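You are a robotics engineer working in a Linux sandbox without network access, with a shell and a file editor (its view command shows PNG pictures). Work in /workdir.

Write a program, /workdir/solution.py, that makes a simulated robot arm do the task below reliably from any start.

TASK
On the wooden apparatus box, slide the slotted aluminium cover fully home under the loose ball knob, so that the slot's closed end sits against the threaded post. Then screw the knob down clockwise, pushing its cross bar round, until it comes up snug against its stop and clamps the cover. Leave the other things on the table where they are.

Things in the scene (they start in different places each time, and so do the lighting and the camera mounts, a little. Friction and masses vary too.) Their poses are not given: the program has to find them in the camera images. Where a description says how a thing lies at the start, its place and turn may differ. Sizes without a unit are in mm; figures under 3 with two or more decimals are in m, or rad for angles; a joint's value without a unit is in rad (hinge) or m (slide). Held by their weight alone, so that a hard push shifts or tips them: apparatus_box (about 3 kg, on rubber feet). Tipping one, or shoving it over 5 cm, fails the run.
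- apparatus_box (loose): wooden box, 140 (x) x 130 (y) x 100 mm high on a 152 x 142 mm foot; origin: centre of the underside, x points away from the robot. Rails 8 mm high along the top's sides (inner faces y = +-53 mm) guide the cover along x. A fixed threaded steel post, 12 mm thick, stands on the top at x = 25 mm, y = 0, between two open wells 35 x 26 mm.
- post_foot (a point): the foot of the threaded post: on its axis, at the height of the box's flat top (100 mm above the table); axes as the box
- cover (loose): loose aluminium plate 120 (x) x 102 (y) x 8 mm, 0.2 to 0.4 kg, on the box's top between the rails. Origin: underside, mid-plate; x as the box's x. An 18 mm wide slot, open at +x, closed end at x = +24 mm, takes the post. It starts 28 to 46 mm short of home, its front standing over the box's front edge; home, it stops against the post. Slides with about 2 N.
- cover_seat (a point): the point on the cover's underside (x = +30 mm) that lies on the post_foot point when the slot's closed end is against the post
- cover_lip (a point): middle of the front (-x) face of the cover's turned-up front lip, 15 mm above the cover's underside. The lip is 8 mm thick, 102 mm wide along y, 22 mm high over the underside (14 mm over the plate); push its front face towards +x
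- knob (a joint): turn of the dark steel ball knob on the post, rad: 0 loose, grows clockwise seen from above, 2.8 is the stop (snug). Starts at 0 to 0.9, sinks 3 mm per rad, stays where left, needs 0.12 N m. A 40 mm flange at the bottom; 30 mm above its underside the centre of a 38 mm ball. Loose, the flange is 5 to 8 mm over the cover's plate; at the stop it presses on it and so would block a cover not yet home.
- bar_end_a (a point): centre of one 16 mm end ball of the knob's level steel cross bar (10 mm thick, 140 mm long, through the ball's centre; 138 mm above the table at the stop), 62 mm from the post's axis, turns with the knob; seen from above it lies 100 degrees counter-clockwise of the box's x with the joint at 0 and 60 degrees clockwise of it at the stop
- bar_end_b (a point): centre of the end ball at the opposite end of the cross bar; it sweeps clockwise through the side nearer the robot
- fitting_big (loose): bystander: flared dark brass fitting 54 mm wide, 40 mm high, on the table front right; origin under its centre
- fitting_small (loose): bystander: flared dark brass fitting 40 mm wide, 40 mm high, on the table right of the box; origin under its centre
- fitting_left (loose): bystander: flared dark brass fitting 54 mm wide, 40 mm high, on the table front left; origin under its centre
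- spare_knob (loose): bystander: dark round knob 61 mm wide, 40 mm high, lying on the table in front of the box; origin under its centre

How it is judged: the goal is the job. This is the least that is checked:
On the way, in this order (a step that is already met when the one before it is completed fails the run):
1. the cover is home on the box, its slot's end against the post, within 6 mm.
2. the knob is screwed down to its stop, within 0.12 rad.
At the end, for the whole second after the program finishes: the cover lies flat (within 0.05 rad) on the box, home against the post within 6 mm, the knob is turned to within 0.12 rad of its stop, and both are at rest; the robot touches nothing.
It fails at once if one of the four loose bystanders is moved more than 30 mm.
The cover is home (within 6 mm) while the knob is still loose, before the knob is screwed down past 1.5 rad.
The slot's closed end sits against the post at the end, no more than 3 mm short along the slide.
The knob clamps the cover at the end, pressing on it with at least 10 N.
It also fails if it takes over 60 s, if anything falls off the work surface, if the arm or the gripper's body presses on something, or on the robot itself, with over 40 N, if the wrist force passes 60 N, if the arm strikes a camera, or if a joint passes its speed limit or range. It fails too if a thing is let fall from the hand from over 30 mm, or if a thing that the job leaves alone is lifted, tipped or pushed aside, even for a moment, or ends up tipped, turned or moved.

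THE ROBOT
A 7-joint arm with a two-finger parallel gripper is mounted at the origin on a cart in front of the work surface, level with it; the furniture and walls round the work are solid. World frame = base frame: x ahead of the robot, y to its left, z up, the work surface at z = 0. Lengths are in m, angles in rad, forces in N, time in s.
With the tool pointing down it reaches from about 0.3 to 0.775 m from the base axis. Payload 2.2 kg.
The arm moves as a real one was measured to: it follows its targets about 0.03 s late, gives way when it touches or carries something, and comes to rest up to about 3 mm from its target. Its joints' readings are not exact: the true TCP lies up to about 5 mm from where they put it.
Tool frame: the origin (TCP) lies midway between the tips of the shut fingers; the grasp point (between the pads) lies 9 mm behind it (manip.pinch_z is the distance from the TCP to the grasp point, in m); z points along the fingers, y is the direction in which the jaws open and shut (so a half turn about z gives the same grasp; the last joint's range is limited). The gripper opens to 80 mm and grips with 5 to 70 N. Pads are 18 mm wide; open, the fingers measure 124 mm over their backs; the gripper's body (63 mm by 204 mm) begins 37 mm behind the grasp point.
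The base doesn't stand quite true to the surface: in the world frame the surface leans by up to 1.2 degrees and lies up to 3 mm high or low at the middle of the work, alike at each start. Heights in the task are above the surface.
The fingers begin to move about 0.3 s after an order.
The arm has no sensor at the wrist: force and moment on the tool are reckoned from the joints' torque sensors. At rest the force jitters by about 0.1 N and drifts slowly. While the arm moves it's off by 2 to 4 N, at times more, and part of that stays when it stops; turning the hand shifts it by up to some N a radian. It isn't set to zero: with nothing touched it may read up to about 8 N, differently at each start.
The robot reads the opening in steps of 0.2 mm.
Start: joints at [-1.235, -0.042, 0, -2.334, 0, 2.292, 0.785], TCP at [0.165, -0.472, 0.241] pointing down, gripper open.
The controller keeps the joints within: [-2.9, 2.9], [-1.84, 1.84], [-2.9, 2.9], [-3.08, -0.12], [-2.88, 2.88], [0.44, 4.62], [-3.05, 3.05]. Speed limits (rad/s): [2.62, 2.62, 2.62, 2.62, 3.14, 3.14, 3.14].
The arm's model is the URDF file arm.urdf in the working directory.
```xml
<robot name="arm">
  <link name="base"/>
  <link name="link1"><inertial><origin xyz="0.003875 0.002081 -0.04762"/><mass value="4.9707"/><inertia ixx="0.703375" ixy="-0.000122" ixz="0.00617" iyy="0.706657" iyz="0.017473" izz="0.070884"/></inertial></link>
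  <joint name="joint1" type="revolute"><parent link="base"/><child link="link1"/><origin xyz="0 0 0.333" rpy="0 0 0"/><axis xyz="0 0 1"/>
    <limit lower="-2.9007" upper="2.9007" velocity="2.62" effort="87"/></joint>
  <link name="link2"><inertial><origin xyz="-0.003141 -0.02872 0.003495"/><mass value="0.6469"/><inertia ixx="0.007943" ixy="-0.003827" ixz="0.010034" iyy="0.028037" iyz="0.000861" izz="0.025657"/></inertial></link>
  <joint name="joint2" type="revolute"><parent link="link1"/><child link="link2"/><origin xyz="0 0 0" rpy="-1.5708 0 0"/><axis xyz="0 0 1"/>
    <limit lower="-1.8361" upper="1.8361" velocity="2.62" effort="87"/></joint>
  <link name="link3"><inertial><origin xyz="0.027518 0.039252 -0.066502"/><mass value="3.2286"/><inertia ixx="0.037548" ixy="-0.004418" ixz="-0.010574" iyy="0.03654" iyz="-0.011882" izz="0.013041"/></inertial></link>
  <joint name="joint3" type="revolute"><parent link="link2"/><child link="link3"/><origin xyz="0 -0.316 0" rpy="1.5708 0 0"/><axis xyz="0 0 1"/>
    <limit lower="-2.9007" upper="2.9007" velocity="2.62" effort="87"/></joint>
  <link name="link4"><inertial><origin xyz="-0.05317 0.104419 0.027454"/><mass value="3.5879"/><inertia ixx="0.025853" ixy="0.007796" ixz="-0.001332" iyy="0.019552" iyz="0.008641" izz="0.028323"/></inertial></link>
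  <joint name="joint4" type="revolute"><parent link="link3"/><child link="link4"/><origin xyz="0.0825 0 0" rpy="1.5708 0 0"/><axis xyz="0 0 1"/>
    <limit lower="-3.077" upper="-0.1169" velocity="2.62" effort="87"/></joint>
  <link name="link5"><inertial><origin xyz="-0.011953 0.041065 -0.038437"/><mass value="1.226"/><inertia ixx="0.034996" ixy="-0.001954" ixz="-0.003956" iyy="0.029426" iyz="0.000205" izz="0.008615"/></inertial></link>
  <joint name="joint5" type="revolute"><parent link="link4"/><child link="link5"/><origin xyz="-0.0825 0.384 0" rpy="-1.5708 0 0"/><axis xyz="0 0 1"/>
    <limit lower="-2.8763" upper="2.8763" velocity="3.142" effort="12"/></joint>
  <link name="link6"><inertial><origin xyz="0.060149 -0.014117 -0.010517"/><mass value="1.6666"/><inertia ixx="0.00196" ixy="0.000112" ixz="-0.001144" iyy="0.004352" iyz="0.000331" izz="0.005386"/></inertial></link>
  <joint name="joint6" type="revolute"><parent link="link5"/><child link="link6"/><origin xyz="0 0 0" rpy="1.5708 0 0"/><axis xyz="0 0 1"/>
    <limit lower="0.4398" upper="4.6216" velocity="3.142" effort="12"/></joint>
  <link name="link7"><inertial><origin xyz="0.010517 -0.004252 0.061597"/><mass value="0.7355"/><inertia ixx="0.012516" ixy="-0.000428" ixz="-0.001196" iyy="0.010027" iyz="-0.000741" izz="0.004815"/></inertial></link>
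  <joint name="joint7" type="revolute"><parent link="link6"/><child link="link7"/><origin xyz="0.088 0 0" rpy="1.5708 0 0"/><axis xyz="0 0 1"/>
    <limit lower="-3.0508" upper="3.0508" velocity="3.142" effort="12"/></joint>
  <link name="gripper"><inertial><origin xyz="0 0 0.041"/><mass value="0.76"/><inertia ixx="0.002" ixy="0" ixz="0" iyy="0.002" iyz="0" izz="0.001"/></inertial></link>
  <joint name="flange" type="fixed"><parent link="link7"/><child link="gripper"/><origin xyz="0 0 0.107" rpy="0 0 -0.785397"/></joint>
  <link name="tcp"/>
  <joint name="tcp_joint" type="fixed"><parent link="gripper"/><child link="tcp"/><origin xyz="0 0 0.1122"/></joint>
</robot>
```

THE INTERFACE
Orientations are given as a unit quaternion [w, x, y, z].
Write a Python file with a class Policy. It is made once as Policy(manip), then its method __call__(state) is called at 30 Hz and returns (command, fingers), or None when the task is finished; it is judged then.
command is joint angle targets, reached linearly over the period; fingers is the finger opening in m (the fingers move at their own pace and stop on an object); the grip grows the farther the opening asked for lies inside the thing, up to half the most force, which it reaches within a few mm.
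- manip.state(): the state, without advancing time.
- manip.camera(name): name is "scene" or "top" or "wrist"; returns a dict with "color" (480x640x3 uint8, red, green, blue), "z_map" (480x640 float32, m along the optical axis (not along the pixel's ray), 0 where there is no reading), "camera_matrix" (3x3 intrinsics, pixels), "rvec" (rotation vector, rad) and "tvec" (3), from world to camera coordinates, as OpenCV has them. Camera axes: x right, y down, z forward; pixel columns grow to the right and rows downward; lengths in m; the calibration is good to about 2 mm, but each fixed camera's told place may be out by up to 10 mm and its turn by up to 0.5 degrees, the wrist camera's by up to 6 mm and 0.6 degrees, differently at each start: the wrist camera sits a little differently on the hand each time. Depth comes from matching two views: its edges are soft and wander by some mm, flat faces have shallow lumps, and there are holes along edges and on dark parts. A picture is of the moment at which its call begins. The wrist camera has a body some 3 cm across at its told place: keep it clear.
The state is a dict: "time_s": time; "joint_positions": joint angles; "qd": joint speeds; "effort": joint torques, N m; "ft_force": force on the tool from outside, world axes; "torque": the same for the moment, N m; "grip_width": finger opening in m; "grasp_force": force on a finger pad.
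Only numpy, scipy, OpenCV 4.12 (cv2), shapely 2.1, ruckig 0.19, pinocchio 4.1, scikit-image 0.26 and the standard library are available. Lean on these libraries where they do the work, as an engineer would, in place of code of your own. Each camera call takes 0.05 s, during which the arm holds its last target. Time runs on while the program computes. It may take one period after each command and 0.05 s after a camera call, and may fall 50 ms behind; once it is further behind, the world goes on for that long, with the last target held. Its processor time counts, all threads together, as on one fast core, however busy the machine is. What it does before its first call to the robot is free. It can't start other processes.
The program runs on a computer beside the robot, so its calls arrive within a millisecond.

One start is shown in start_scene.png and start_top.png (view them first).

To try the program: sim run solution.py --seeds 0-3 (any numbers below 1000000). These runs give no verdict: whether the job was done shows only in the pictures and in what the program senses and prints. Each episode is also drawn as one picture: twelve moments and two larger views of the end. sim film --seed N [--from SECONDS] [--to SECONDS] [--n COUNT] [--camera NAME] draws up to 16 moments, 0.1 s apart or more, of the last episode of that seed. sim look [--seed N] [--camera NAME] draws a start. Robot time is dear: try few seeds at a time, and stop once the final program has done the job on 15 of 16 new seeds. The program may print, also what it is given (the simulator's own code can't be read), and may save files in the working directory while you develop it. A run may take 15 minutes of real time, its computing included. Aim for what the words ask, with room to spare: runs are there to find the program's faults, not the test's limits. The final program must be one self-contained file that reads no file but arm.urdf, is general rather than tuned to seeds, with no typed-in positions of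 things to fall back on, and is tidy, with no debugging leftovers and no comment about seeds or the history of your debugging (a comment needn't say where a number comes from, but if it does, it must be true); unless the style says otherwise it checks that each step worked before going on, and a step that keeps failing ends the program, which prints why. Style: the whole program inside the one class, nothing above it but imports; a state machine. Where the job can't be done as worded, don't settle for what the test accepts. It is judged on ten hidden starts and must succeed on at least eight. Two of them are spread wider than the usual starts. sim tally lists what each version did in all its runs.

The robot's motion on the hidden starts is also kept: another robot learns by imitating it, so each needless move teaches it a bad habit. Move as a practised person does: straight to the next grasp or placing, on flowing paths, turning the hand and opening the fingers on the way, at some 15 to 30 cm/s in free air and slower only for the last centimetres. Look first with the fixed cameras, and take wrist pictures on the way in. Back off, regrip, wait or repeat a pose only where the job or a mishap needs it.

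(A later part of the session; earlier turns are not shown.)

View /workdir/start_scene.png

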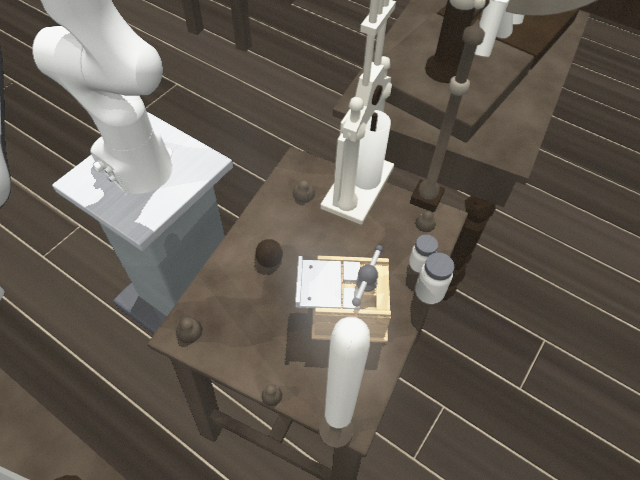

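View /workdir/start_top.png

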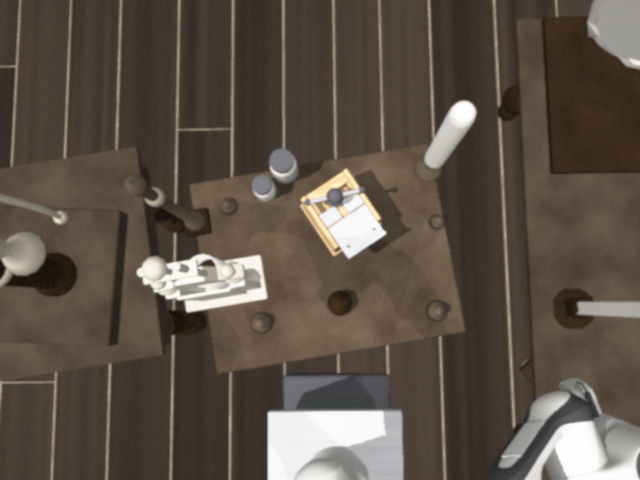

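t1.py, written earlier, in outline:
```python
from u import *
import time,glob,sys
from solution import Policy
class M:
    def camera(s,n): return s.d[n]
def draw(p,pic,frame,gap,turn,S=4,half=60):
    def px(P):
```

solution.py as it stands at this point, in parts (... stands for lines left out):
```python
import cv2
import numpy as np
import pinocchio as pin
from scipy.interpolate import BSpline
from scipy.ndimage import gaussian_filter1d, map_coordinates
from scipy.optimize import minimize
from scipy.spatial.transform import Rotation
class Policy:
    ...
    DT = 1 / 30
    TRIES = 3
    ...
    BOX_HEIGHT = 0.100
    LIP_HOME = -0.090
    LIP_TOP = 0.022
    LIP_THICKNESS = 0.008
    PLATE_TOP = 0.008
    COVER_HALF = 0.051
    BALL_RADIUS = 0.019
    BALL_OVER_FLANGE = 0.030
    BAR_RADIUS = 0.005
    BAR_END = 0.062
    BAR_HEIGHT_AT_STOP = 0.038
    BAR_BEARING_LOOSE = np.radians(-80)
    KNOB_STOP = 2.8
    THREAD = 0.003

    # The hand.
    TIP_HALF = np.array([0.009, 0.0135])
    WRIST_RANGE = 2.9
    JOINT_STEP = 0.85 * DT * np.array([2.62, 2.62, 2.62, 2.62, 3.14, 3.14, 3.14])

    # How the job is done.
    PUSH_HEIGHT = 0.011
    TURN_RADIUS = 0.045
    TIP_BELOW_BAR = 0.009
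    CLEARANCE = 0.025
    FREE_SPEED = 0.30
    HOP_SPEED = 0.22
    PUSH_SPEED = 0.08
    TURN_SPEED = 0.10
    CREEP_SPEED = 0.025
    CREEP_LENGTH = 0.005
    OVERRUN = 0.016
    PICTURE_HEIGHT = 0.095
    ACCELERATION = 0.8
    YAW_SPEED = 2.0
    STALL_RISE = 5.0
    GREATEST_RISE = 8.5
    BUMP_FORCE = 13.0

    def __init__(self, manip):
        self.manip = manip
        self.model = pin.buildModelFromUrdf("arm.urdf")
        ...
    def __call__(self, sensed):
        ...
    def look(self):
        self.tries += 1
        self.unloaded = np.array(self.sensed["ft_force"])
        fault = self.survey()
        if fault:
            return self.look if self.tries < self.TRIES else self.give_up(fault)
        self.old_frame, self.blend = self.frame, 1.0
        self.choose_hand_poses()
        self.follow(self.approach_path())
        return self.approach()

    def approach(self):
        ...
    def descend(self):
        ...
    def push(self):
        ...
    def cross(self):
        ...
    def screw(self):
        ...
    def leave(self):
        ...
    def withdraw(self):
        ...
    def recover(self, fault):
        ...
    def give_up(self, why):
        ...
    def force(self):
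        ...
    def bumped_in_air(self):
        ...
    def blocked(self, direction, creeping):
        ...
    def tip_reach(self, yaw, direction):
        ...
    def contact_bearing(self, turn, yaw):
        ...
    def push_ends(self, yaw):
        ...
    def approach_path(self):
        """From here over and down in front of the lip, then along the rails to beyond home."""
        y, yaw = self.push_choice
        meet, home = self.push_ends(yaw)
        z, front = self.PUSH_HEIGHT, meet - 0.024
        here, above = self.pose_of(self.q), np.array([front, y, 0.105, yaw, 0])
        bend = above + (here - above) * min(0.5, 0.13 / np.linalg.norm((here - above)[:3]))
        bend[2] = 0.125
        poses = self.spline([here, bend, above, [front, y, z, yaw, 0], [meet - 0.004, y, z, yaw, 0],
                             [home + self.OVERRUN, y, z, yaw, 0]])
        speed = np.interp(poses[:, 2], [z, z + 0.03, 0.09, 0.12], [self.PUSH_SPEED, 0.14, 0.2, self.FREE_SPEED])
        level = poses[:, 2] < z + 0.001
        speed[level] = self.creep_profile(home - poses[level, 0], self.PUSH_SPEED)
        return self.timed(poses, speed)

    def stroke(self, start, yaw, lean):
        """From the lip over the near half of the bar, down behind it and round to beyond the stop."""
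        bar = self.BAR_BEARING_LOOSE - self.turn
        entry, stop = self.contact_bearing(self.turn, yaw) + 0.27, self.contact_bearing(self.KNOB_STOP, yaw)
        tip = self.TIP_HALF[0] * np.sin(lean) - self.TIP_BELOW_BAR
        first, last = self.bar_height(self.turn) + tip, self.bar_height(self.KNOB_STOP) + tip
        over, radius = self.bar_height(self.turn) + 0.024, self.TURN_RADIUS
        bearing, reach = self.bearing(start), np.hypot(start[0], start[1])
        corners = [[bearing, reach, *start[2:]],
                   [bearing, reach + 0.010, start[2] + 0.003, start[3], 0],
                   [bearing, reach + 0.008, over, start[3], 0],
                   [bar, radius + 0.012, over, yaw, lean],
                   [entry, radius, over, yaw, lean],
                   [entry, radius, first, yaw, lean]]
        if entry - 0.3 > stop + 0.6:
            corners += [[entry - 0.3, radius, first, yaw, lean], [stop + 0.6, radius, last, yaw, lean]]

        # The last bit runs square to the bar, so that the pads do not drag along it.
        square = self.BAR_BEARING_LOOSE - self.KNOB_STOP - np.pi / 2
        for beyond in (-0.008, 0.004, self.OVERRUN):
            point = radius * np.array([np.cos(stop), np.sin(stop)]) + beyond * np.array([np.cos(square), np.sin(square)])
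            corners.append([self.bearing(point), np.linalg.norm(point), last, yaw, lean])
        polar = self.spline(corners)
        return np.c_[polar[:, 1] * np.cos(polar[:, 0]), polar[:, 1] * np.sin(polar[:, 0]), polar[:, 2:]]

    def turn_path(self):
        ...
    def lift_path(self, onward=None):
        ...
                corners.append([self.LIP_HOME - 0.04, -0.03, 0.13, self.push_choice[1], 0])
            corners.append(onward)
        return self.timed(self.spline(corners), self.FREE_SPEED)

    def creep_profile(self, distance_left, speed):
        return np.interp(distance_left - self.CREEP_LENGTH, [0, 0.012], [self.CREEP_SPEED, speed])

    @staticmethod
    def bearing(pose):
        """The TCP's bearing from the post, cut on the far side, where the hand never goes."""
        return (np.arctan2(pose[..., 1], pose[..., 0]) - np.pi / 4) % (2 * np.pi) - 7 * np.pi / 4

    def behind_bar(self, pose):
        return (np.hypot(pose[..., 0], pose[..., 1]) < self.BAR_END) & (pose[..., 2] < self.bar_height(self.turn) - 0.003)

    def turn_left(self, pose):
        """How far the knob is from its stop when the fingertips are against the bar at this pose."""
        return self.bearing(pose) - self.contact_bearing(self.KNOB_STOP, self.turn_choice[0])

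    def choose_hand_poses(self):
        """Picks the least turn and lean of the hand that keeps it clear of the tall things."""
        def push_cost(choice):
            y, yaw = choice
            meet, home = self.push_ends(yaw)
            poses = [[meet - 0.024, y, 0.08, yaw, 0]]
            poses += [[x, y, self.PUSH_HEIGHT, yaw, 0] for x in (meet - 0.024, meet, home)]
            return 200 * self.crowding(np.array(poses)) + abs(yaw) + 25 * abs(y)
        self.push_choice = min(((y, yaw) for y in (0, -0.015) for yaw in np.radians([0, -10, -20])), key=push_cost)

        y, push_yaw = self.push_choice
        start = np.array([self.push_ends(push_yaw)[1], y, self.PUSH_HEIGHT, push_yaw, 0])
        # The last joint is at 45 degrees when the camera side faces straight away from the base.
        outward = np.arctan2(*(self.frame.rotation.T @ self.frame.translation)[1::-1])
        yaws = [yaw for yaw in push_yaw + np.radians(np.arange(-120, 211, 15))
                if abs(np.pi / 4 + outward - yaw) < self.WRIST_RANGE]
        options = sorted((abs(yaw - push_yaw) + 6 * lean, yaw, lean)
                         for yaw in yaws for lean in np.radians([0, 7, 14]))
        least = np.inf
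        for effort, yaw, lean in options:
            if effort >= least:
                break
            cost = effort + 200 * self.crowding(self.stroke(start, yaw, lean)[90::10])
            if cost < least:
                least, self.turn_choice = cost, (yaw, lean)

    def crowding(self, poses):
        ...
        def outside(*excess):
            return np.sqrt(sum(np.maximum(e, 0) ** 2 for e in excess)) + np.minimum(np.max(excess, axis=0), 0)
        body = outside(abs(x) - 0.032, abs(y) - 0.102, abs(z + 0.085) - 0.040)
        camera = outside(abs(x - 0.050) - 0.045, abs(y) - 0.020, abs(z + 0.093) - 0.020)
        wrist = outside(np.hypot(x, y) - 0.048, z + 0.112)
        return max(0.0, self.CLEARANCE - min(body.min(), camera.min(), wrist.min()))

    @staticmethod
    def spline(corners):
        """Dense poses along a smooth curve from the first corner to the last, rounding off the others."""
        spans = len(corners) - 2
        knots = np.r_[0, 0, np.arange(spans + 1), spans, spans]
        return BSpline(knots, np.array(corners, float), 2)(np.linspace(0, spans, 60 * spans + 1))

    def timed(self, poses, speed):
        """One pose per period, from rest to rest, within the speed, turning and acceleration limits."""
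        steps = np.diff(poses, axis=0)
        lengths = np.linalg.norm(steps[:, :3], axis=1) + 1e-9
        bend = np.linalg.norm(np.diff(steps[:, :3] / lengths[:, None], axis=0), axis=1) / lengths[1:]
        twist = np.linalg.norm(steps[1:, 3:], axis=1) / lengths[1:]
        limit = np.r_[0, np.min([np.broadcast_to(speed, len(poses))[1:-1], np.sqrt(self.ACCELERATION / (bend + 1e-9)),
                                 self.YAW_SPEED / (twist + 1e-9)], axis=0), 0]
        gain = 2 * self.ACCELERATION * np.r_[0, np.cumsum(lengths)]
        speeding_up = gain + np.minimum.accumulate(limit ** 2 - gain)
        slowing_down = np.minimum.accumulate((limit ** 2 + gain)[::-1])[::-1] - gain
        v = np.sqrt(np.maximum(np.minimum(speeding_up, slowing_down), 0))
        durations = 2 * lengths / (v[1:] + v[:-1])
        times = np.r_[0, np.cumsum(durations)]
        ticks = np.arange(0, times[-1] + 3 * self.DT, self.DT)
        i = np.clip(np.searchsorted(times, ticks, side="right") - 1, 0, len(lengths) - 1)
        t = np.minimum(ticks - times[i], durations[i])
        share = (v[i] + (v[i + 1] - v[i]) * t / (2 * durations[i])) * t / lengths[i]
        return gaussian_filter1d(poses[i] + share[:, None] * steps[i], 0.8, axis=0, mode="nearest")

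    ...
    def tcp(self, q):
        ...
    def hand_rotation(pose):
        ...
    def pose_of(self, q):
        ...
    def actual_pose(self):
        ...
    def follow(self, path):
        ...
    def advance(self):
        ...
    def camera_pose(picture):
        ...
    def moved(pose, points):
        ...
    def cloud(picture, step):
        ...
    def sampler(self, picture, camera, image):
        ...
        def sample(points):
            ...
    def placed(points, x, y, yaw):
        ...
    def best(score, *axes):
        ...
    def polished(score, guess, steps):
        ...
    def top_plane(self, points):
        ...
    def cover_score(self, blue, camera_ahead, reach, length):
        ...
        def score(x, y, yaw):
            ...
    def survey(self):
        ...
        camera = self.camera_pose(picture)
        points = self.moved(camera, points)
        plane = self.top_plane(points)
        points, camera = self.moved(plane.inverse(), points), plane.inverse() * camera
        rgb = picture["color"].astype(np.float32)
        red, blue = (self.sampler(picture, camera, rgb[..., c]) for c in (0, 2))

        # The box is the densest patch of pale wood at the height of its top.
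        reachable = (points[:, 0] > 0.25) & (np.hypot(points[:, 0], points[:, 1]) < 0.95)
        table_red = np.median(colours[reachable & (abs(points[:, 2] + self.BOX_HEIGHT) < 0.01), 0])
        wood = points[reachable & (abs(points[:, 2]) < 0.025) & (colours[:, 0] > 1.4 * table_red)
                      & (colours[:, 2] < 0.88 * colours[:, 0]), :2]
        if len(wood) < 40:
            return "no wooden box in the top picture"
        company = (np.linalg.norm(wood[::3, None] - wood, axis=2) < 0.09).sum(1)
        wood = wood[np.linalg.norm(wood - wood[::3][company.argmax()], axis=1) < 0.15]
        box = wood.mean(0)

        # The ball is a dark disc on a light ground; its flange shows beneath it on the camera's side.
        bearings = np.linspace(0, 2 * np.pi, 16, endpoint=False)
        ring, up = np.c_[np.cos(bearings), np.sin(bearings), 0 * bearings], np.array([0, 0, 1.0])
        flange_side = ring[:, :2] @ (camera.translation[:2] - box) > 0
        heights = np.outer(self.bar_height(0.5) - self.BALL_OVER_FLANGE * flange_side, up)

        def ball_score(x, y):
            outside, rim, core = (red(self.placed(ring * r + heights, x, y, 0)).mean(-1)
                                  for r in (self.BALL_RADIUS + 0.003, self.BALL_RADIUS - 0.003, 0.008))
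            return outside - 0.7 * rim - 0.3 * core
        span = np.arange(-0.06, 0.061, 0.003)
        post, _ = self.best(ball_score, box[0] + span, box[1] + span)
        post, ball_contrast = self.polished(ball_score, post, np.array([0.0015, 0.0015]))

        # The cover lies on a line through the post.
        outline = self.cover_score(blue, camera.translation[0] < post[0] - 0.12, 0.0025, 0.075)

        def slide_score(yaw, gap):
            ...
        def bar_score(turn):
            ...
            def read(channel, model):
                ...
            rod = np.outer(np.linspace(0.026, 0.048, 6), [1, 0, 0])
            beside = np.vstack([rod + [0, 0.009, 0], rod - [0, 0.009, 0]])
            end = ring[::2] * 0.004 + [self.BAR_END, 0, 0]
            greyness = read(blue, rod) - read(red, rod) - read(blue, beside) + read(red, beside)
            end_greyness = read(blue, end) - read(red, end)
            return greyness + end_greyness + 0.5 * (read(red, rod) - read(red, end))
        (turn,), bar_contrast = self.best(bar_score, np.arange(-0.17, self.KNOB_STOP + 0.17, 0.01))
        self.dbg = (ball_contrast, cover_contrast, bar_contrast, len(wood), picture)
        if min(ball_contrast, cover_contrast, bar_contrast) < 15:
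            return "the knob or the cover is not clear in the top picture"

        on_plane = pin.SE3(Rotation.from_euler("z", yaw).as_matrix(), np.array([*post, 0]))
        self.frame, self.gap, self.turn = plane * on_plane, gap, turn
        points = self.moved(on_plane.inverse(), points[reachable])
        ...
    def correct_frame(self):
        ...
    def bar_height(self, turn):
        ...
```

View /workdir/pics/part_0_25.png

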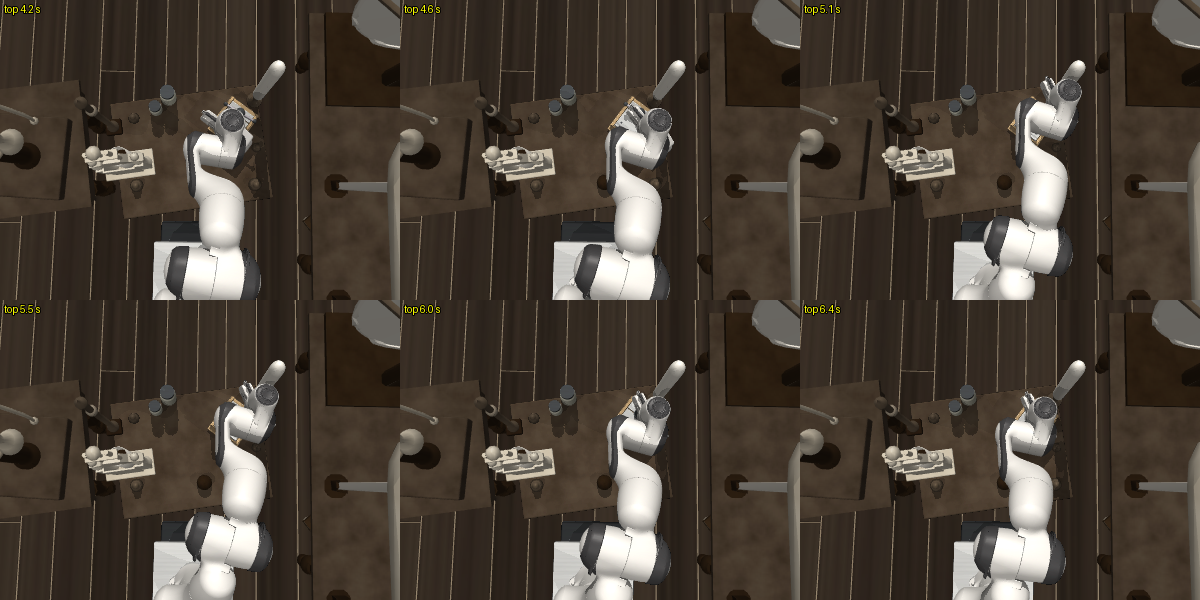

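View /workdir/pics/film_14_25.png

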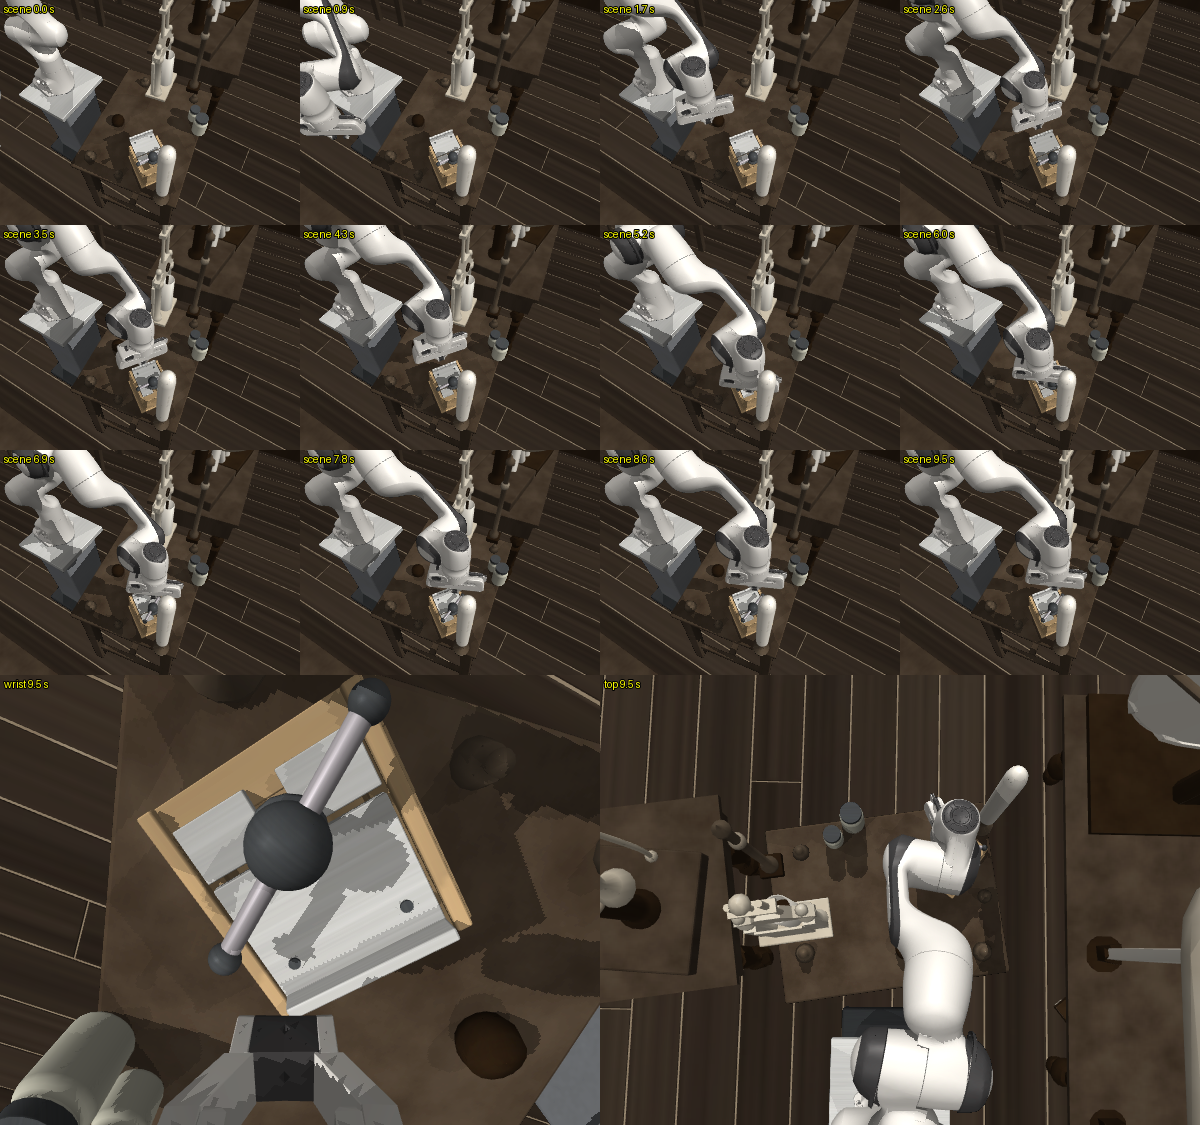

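```bash
cd /workdir; cat > t4.py <<'E'
from t1 import *
import pinocchio as pin, copy
from scipy.spatial.transform import Rotation as Rt
class M2:
    def camera(s,n): return s.p[n]
for f in glob.glob('data/r*.pkl')+glob.glob('old/r*.pkl'):
    d=pickle.load(open(f,'rb'));m=M2();m.p={n:p for n,p,_ in d['pics']};p=Policy(m);p.survey();p.sensed=d['pics'][1][2];p.correct_frame()
    print(p.dbg2[0],p.frame.translation,'shut at',next(l['t'] for l in d['log'] if l['w']<.001))
print('lighting')
for f in sorted(glob.glob('data/cap*.pkl')):
    m=M();d=pickle.load(open(f,'rb'));m.d=d;p0=Policy(m);p0.survey();out=[]
    for g in ([.45]*3,[.7,.65,.55],[.85,.9,1.0],[1.15,1.15,1.2],[1.3,1.2,1.1],[1.3,1.3,1.3]):
        m.d=copy.deepcopy(d);c=m.d['top'];c['color']=np.clip(c['color']*np.array(g),0,255).astype(np.uint8);p=Policy(m);r=p.survey()
        out.append(r or '%.1f/%.1f/%.2f[%d %d %d %d]'%(1e3*np.linalg.norm(p.frame.translation-p0.frame.translation),1e3*(p.gap-p0.gap),p.turn-p0.turn,*p.dbg[:4]))
    print(out)
print('planner')
d=pickle.load(open('data/cap1.pkl','rb'));m.d=d;p=Policy(m);p.survey()
P=p.moved(p.camera_pose(d['top']),p.cloud(d['top'],2)[0]);P=P[(P[:,2]>.19)&(P[:,2]<.5)&(P[:,0]>.3)]
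for x,y,yaw,turn in [(.66,-.16,-10,0),(.67,-.165,10,0),(.68,-.13,25,0),(.64,-.2,0,0),(.62,-.2,30,.0),(.71,-.12,20,.1),(.72,0,40,0),(.5,.03,-55,.9),(.55,.08,-40,.3),(.58,.1,-10,.3),(.46,-.1,0,1.2),(.6,-.1,0,2.7),(.6,-.1,0,1.8)]:
    p=Policy(m);p.frame=pin.SE3(Rt.from_euler('z',yaw,degrees=True).as_matrix(),np.array([x,y,.1]));p.old_frame=p.frame;p.blend=1;p.gap=.046;p.turn=turn
    B=p.moved(p.frame.inverse(),P);B=B[np.hypot(B[:,0],B[:,1])<.32];p.obstacles=B[np.unique(np.round(B/.012),axis=0,return_index=True)[1]]
    p.q=np.array(d['state']['joint_positions']);t=time.process_time();p.choose_hand_poses();t=time.process_time()-t
    p.follow(p.approach_path());qs=[p.q.copy()];c1=p.crowding(p.path);e=0
    while p.advance() and p.pose[0]<p.push_ends(p.push_choice[1])[1]+.005 or p.pose[2]>.02: qs.append(p.q.copy())
    p.follow(p.turn_path());c2=p.crowding(p.path)
    while p.advance(): qs.append(p.q.copy());e=max(e,np.linalg.norm(p.pose_of(p.q)[:3]-p.pose[:3]))
    print((x,y,yaw,turn),'cpu %.2f'%t,np.round(p.push_choice,2),np.degrees(p.turn_choice).round(),'clear %.0f %.0f'%(25-c1*1e3,25-c2*1e3),'T %.1f'%(len(p.path)/30),'err %.1f'%(e*1e3),(abs(np.diff(qs,axis=0))/p.JOINT_STEP).max().round(2),'acc',(abs(np.diff(qs,2,axis=0))*900).max(0).round())
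E
OMP_NUM_THREADS=1 python3 t4.py
```

```text
[ 0.0009 -0.0035 -0.0005] [ 0.5051 -0.0376  0.0959] shut at 1.25
[-0.0036 -0.005  -0.0048] [ 0.6874 -0.0649  0.0964] shut at 1.25
[-0.004  -0.004  -0.0048] [ 0.6496 -0.1548  0.0975] shut at 1.25
[-0.0036 -0.005  -0.0048] [ 0.6875 -0.0652  0.0964] shut at 1.25
[-0.0044  0.0014 -0.0054] [ 0.6322 -0.0336  0.0951] shut at 1.25
lighting
['0.0/0.0/0.00[51 45 48 303]', '0.1/-0.1/0.00[79 55 49 808]', '0.1/-0.0/0.00[96 101 118 196]', '0.3/0.1/0.00[119 107 126 213]', '0.6/-0.5/0.00[117 111 89 330]', '0.5/0.6/0.00[117 101 121 146]']
['0.0/-0.0/0.00[54 52 47 278]', '0.0/-0.0/0.00[85 64 47 821]', '0.2/-0.1/0.00[103 117 114 248]', '0.6/0.5/0.00[125 107 104 257]', '0.2/0.4/0.00[118 115 85 284]', '0.2/1.0/0.00[118 98 86 140]']
['0.0/-0.0/0.00[54 47 48 273]', '0.1/-0.1/0.00[85 58 52 795]', '0.1/-0.1/0.00[103 106 115 242]', '0.2/0.9/0.00[124 98 108 257]', '0.4/0.6/0.00[113 106 84 275]', '0.3/1.0/0.01[113 89 88 227]']
['0.3/-0.1/0.00[45 46 41 334]', '0.0/-0.1/0.00[70 56 45 839]', '0.1/0.0/0.00[85 103 101 283]', '1.6/-0.8/0.02[109 111 77 315]', '1.9/-1.2/0.02[109 110 30 368]', '2.0/-0.7/0.03[109 104 51 269]']
['0.1/-0.1/0.00[55 51 53 283]', '0.0/-0.0/0.00[86 62 52 815]', '0.1/0.1/0.00[105 113 131 90]', '0.2/0.5/0.00[127 105 119 104]', '0.2/0.4/0.00[119 113 107 272]', '0.3/0.8/0.00[118 97 103 58]']
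['0.0/-0.0/0.00[55 49 40 283]', '0.1/0.0/0.00[86 60 40 804]', '0.4/-0.4/0.00[106 109 97 65]', '0.3/0.7/0.01[130 104 91 106]', '0.3/0.3/0.01[122 112 64 251]', '0.2/1.4/-0.01[123 97 73 66]']
planner
(0.66, -0.16, -10, 0) cpu 0.04 [0. 0.] [180.  14.] clear 25 1 T 4.8 err 0.0 0.96 acc [ 2.  3.  0.  5. 11.  3. 34.]
(0.67, -0.165, 10, 0) cpu 0.04 [0. 0.] [-15.   0.] clear 25 -27 T 4.0 err 0.0 0.47 acc [2. 3. 0. 4. 0. 2. 4.]
(0.68, -0.13, 25, 0) cpu 0.04 [0. 0.] [-60.   0.] clear 25 -18 T 4.1 err 0.0 0.67 acc [ 2.  3.  0.  4.  0.  2. 13.]
(0.64, -0.2, 0, 0) cpu 0.04 [0. 0.] [-45.   0.] clear 25 -14 T 4.1 err 0.0 0.5 acc [2. 3. 0. 4. 0. 3. 9.]
(0.62, -0.2, 30, 0.0) cpu 0.04 [0. 0.] [0. 0.] clear 25 -14 T 4.0 err 0.0 0.42 acc [2. 3. 0. 4. 0. 2. 3.]
(0.71, -0.12, 20, 0.1) cpu 0.04 [0. 0.] [-60.   0.] clear 15 -20 T 4.0 err 0.0 0.68 acc [ 2.  3.  0.  5.  0.  3. 13.]
(0.72, 0, 40, 0) cpu 0.00 [0. 0.] [0. 0.] clear 25 25 T 4.0 err 0.0 0.54 acc [2. 3. 0. 6. 0. 2. 2.]
(0.5, 0.03, -55, 0.9) cpu 0.01 [ 0.   -0.35] [-50.   0.] clear -32 11 T 3.3 err 0.0 0.42 acc [2. 3. 0. 2. 0. 3. 8.]
(0.55, 0.08, -40, 0.3) cpu 0.06 [0. 0.] [0. 0.] clear -33 -20 T 3.7 err 0.0 0.42 acc [2. 2. 0. 3. 0. 3. 2.]
(0.58, 0.1, -10, 0.3) cpu 0.07 [ 0.   -0.17] [-70.   0.] clear -31 -15 T 3.8 err 0.0 0.61 acc [ 2.  3.  0.  4.  0.  3. 12.]
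(0.46, -0.1, 0, 1.2) cpu 0.00 [0. 0.] [0. 0.] clear 25 25 T 3.2 err 0.0 0.39 acc [3. 4. 0. 4. 0. 4. 1.]
(0.6, -0.1, 0, 2.7) cpu 0.00 [0. 0.] [0. 0.] clear 25 25 T 2.6 err 0.0 0.33 acc [2. 3. 0. 4. 0. 3. 2.]
(0.6, -0.1, 0, 1.8) cpu 0.00 [0. 0.] [0. 0.] clear 25 25 T 2.8 err 0.0 0.33 acc [2. 3. 0. 4. 0. 3. 2.]
```

```bash
cd /workdir; python3 - <<'E'
s=open('solution.py').read()
def rep(a,b):
    global s
    assert s.count(a)==1,a
    s=s.replace(a,b)
def between(a,b,new):
    global s
    i=s.index(a);j=s.index(b,i);s=s[:i]+new+s[j:]
rep('''                   [bar, radius + 0.012, over, yaw, lean],
''','''                   [0.8 * bearing + 0.2 * bar, reach - 0.004, over, yaw, lean],
                   [bar, radius + 0.012, over, yaw, lean],
''')
between("        steps = np.diff(poses","        gain = 2",'''        steps = np.diff(poses, axis=0)
        travel = steps * [1, 1, 1, self.BODY_HALF[1], self.BODY_HALF[1]]  # turning counts as the body's ends move
        lengths = np.linalg.norm(travel, axis=1) + 1e-9
        bend = np.linalg.norm(np.diff(travel / lengths[:, None], axis=0), axis=1) / lengths[1:]
        limit = np.minimum(speed, np.r_[0, np.sqrt(self.ACCELERATION / (bend + 1e-9)), 0])
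''')
rep("    YAW_SPEED = 2.0\n","")
rep("    WRIST_RANGE","    BODY_HALF = np.array([0.032, 0.102, 0.040])\n    BODY_BEHIND_TIP = 0.046\n    WRIST_RANGE")
between("    def choose_hand_poses","    @staticmethod\n    def spline",'''    def choose_push(self):
        """The place along the lip and the hand's yaw: as central and square as the things around allow."""
        bar = self.BAR_BEARING_LOOSE - self.turn
        knob = np.outer(np.linspace(-1, 1, 7), [np.cos(bar), np.sin(bar), 0]) * self.BAR_END
        knob[:, 2] = self.bar_height(self.turn)
        radii = np.where(np.arange(7) == 3, self.BALL_RADIUS, self.END_BALL_RADIUS)

        def cost(choice):
            y, yaw = choice
            meet, home = self.push_ends(yaw)
            poses = np.array([[x, y, self.PUSH_HEIGHT, yaw, 0] for x in (meet - self.STAND_OFF, meet, home)])
            crowding = max(self.crowding(poses, self.obstacles, self.CLEARANCE),
                           2 * self.crowding(poses, knob, radii + 0.008))
            return 200 * crowding + abs(yaw) + 25 * abs(y)
        return min(product([0, -0.015, -0.03], np.radians(np.arange(-50, 31, 10))), key=cost)

    def choose_turn(self):
        """The hand's yaw and lean for the knob: as little change as the tall things around allow."""
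        y, push_yaw = self.push_choice
        start = np.array([self.push_ends(push_yaw)[1], y, self.PUSH_HEIGHT, push_yaw, 0])
        # The last joint is at 45 degrees when the camera side faces straight away from the base.
        outward = np.arctan2(*(self.frame.rotation.T @ self.frame.translation)[1::-1])
        yaws = push_yaw + np.radians(np.arange(-120, 241, 15))
        yaws = yaws[abs(np.pi / 4 + outward - yaws) < self.WRIST_RANGE]
        least, choice = np.inf, None
        for effort, yaw, lean in sorted((abs(yaw - push_yaw) + 6 * lean, yaw, lean)
                                        for yaw, lean in product(yaws, np.radians([0, 8, 16]))):
            if effort >= least:
                break
            poses = self.stroke(start, yaw, lean)[90::10]
            cost = effort + 200 * self.crowding(poses, self.obstacles, self.CLEARANCE)
            if cost < least:
                least, choice = cost, (yaw, lean)
        return choice

    def crowding(self, poses, points, wanted):
        """By how much the gripper's body, the camera or the wrist comes nearer to the points than wanted."""
        x, y, z = np.moveaxis((points - poses[:, None, :3]) @ self.hand_rotation(poses), -1, 0)

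        def outside(*excess):
            return np.sqrt(sum(np.maximum(e, 0) ** 2 for e in excess)) + np.minimum(np.max(excess, axis=0), 0)
        half = self.BODY_HALF
        body = outside(abs(x) - half[0], abs(y) - half[1], abs(z + self.BODY_BEHIND_TIP + half[2]) - half[2])
        camera = outside(abs(x - 0.050) - 0.045, abs(y) - 0.020, abs(z + 0.093) - 0.020)
        wrist = outside(np.hypot(x, y) - 0.048, z + 0.112)
        return np.max(wanted - np.min([body, camera, wrist], axis=0), initial=0.0)

''')
rep("        self.choose_hand_poses()\n","        self.push_choice = self.choose_push()\n        self.turn_choice = self.choose_turn()\n")
rep("meet - 0.024\n","meet - self.STAND_OFF\n")
rep("    TURN_RADIUS =","    STAND_OFF = 0.022\n    TURN_RADIUS =")
rep("    BAR_END =","    END_BALL_RADIUS = 0.008\n    BAR_END =")
s="from itertools import product\n\n"+s
between("        # The box is the densest","        # The ball is a dark",'''        # The box and its cover are the largest pale patch at the height of the box's top.
        reachable = (points[:, 0] > 0.25) & (np.hypot(points[:, 0], points[:, 1]) < 0.95)
        table_red = np.median(colours[reachable & (abs(points[:, 2] + self.BOX_HEIGHT) < 0.01), 0])
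        pale = points[reachable & (abs(points[:, 2] - 0.005) < 0.02) & (colours[:, 0] > 1.3 * table_red), :2]
        if len(pale) < 200:
            return "no box in the top picture"
        box = pale[::8][(np.linalg.norm(pale[::8, None] - pale, axis=2) < 0.07).sum(1).argmax()]
        for _ in range(3):
            box = pale[np.linalg.norm(pale - box, axis=1) < 0.11].mean(0)

''')
rep("np.arange(-0.06, 0.061, 0.003)","np.arange(-0.069, 0.07, 0.003)")
rep("len(wood), picture)","1e3*np.linalg.norm(post-box), picture)")
open('solution.py','w').write(s)
t=open('t4.py').read().replace("p.choose_hand_poses()","p.push_choice=p.choose_push();p.turn_choice=p.choose_turn()").replace("p.crowding(p.path)","p.crowding(p.path,p.obstacles,.025)").replace("[(.66,-.16,-10,0)","[(.66,-.15,20,0),(.66,-.15,0,0),(.52,.02,-45,0),(.52,.02,-45,.8),(.55,.03,-30,0),(.5,-.01,-50,.1),(.66,-.16,-10,0)")
open('t4.py','w').write(t)
E
OMP_NUM_THREADS=1 python3 t4.py
```

```bash
cd /workdir; for s in $(seq 100 219); do echo $s $(sim look --seed $s --camera top); done > looks.txt; python3 - <<'E'
import cv2,numpy as np
R=[]
for l in open('looks.txt'):
    s,_,f=l.split();im=cv2.imread(f).astype(float);b,g,r=im[...,0],im[...,1],im[...,2]
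    roi=np.zeros(r.shape,bool);roi[110:320,270:450]=1
    w=(r>170)&(b<.85*r)&roi;v,u=np.nonzero(w);c=np.array([np.median(u),np.median(v)])
    V,U=np.mgrid[:480,:640];a=(r>170)&(b>.93*r)&(np.hypot(U-c[0],V-c[1])<58);a=cv2.morphologyEx(a.astype(np.uint8),cv2.MORPH_OPEN,np.ones((9,9)))>0
    v,u=np.nonzero(a)
    if len(u)==0: continue
    k=np.array([u.mean(),v.mean()]);R.append((int(s),f,c,k))
A=sorted(R,key=lambda x:np.linalg.norm(x[2]-[428,150]))[:12];B=sorted(R,key=lambda x:np.linalg.norm(x[3]-[240,268]))[:12]
ims=[]
for s,f,c,k in A+B:
    im=cv2.resize(cv2.imread(f)[80:340,215:475],None,fx=1.25,fy=1.25);cv2.putText(im,str(s),(5,25),0,.8,(0,255,255),2);ims.append(im)
cv2.imwrite('a.png',np.vstack([np.hstack(ims[r*6:r*6+6]) for r in range(4)]))
E
```

View /workdir/a.png

```text
[ 0.0009 -0.0035 -0.0005] [ 0.5051 -0.0376  0.0959] shut at 1.25
[-0.0036 -0.005  -0.0048] [ 0.6875 -0.0648  0.0964] shut at 1.25
[-0.004  -0.004  -0.0048] [ 0.6497 -0.1548  0.0975] shut at 1.25
[-0.0036 -0.005  -0.0048] [ 0.6876 -0.0652  0.0964] shut at 1.25
[-0.0044  0.0014 -0.0054] [ 0.6323 -0.0337  0.0951] shut at 1.25
lighting
['0.0/0.0/0.00[51 45 48 50]', '0.0/0.0/0.00[79 55 49 50]', '0.0/0.0/0.00[96 101 118 50]', '0.1/0.4/0.00[119 107 127 50]', '0.5/-0.4/0.00[117 111 89 50]', '0.5/0.7/0.00[117 101 120 50]']
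['0.0/0.0/0.00[54 52 47 54]', '0.2/-0.0/0.00[85 64 47 54]', '0.0/0.0/0.00[103 117 115 54]', '0.6/0.6/0.01[125 107 104 54]', '0.3/0.4/0.00[118 114 85 54]', '0.3/1.0/0.00[118 98 86 54]']
['0.0/0.1/0.00[54 47 48 46]', '0.0/0.1/0.00[85 58 52 46]', '0.0/0.1/0.00[103 106 115 46]', '0.1/0.8/0.00[124 98 108 46]', '0.4/0.6/0.01[113 106 84 46]', '0.4/1.1/0.01[113 89 88 46]']
['0.1/-0.0/0.00[45 46 42 48]', '0.0/-0.0/0.00[70 56 45 48]', '0.0/0.0/0.00[85 103 101 48]', '1.5/-0.8/0.02[109 111 77 47]', '2.0/-1.3/0.02[109 110 27 47]', '2.0/-0.7/0.03[109 104 50 47]']
['0.1/0.1/0.00[55 51 53 49]', '0.0/0.0/0.00[86 62 52 49]', '0.0/0.0/0.00[105 113 130 49]', '0.1/0.7/0.01[127 105 119 49]', '0.1/0.4/0.00[119 113 107 49]', '0.1/0.8/0.00[119 97 103 49]']
['0.0/0.0/0.00[55 49 40 45]', '0.0/0.0/0.00[86 60 40 45]', '0.0/0.0/0.00[104 109 99 45]', '0.2/0.7/0.01[130 104 91 45]', '0.4/0.4/0.01[122 112 64 45]', '0.4/1.1/0.02[122 96 74 45]']
planner
(0.66, -0.15, 20, 0) cpu 0.05 [0. 0.] [120.  16.] clear 25 19 T 4.8 err 0.0 0.72 acc [2. 3. 0. 4. 2. 3. 9.]
(0.66, -0.15, 0, 0) cpu 0.05 [0. 0.] [135.  16.] clear 25 25 T 4.9 err 0.0 0.72 acc [ 2.  3.  0.  4.  3.  4. 10.]
(0.52, 0.02, -45, 0) cpu 0.01 [-0.02 -0.87] [-50.   0.] clear 14 25 T 4.1 err 0.0 0.43 acc [2. 3. 0. 3. 0. 3. 3.]
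(0.52, 0.02, -45, 0.8) cpu 0.01 [-0.02 -0.87] [-50.   0.] clear 14 25 T 3.5 err 0.0 0.43 acc [2. 3. 0. 2. 0. 3. 3.]
(0.55, 0.03, -30, 0) cpu 0.01 [-0.02 -0.87] [-50.   0.] clear 23 25 T 4.1 err 0.0 0.41 acc [2. 3. 0. 3. 0. 3. 2.]
(0.5, -0.01, -50, 0.1) cpu 0.01 [-0.02 -0.7 ] [-40.   0.] clear 25 25 T 4.0 err 0.0 0.43 acc [2. 3. 0. 3. 0. 3. 3.]
(0.66, -0.16, -10, 0) cpu 0.05 [0. 0.] [150.  16.] clear 25 21 T 5.0 err 0.0 0.78 acc [ 2.  3.  0.  5.  3.  4. 10.]
(0.67, -0.165, 10, 0) cpu 0.04 [0. 0.] [135.  16.] clear 25 6 T 4.9 err 0.0 0.79 acc [ 2.  3.  0.  4.  3.  4. 10.]
(0.68, -0.13, 25, 0) cpu 0.04 [0. 0.] [105.  16.] clear 25 13 T 4.6 err 0.0 0.65 acc [2. 3. 0. 4. 2. 4. 9.]
(0.64, -0.2, 0, 0) cpu 0.04 [0. 0.] [180.  16.] clear 25 21 T 5.2 err 3.1 1.0 acc [ 2.  5.  0.  8. 19.  4. 47.]
(0.62, -0.2, 30, 0.0) cpu 0.04 [0. 0.] [135.  16.] clear 25 25 T 4.9 err 0.0 0.95 acc [ 2.  2.  0.  3.  5.  3. 13.]
(0.71, -0.12, 20, 0.1) cpu 0.05 [0. 0.] [90.  8.] clear 15 -1 T 4.4 err 0.0 0.72 acc [2. 3. 0. 5. 1. 3. 9.]
(0.72, 0, 40, 0) cpu 0.01 [0. 0.] [0. 0.] clear 25 25 T 4.0 err 0.0 0.55 acc [2. 3. 0. 6. 0. 3. 2.]
(0.5, 0.03, -55, 0.9) cpu 0.01 [-0.03 -0.87] [-50.   0.] clear 5 25 T 3.4 err 0.0 0.47 acc [2. 3. 0. 2. 0. 3. 4.]
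(0.55, 0.08, -40, 0.3) cpu 0.09 [-0.02  0.  ] [-60.   0.] clear -32 -16 T 4.1 err 0.0 0.74 acc [2. 3. 0. 3. 0. 3. 9.]
(0.58, 0.1, -10, 0.3) cpu 0.01 [-0.03 -0.87] [-50.   0.] clear -1 25 T 3.9 err 0.0 0.4 acc [2. 3. 0. 4. 0. 3. 2.]
(0.46, -0.1, 0, 1.2) cpu 0.01 [0. 0.] [0. 0.] clear 25 25 T 3.3 err 0.0 0.37 acc [3. 4. 0. 4. 0. 4. 1.]
(0.6, -0.1, 0, 2.7) cpu 0.01 [0. 0.] [0. 0.] clear 25 25 T 2.7 err 0.0 0.32 acc [2. 3. 0. 4. 0. 3. 2.]
(0.6, -0.1, 0, 1.8) cpu 0.01 [0. 0.] [0. 0.] clear 25 25 T 2.9 err 0.0 0.32 acc [2. 3. 0. 4. 0. 3. 2.]
```

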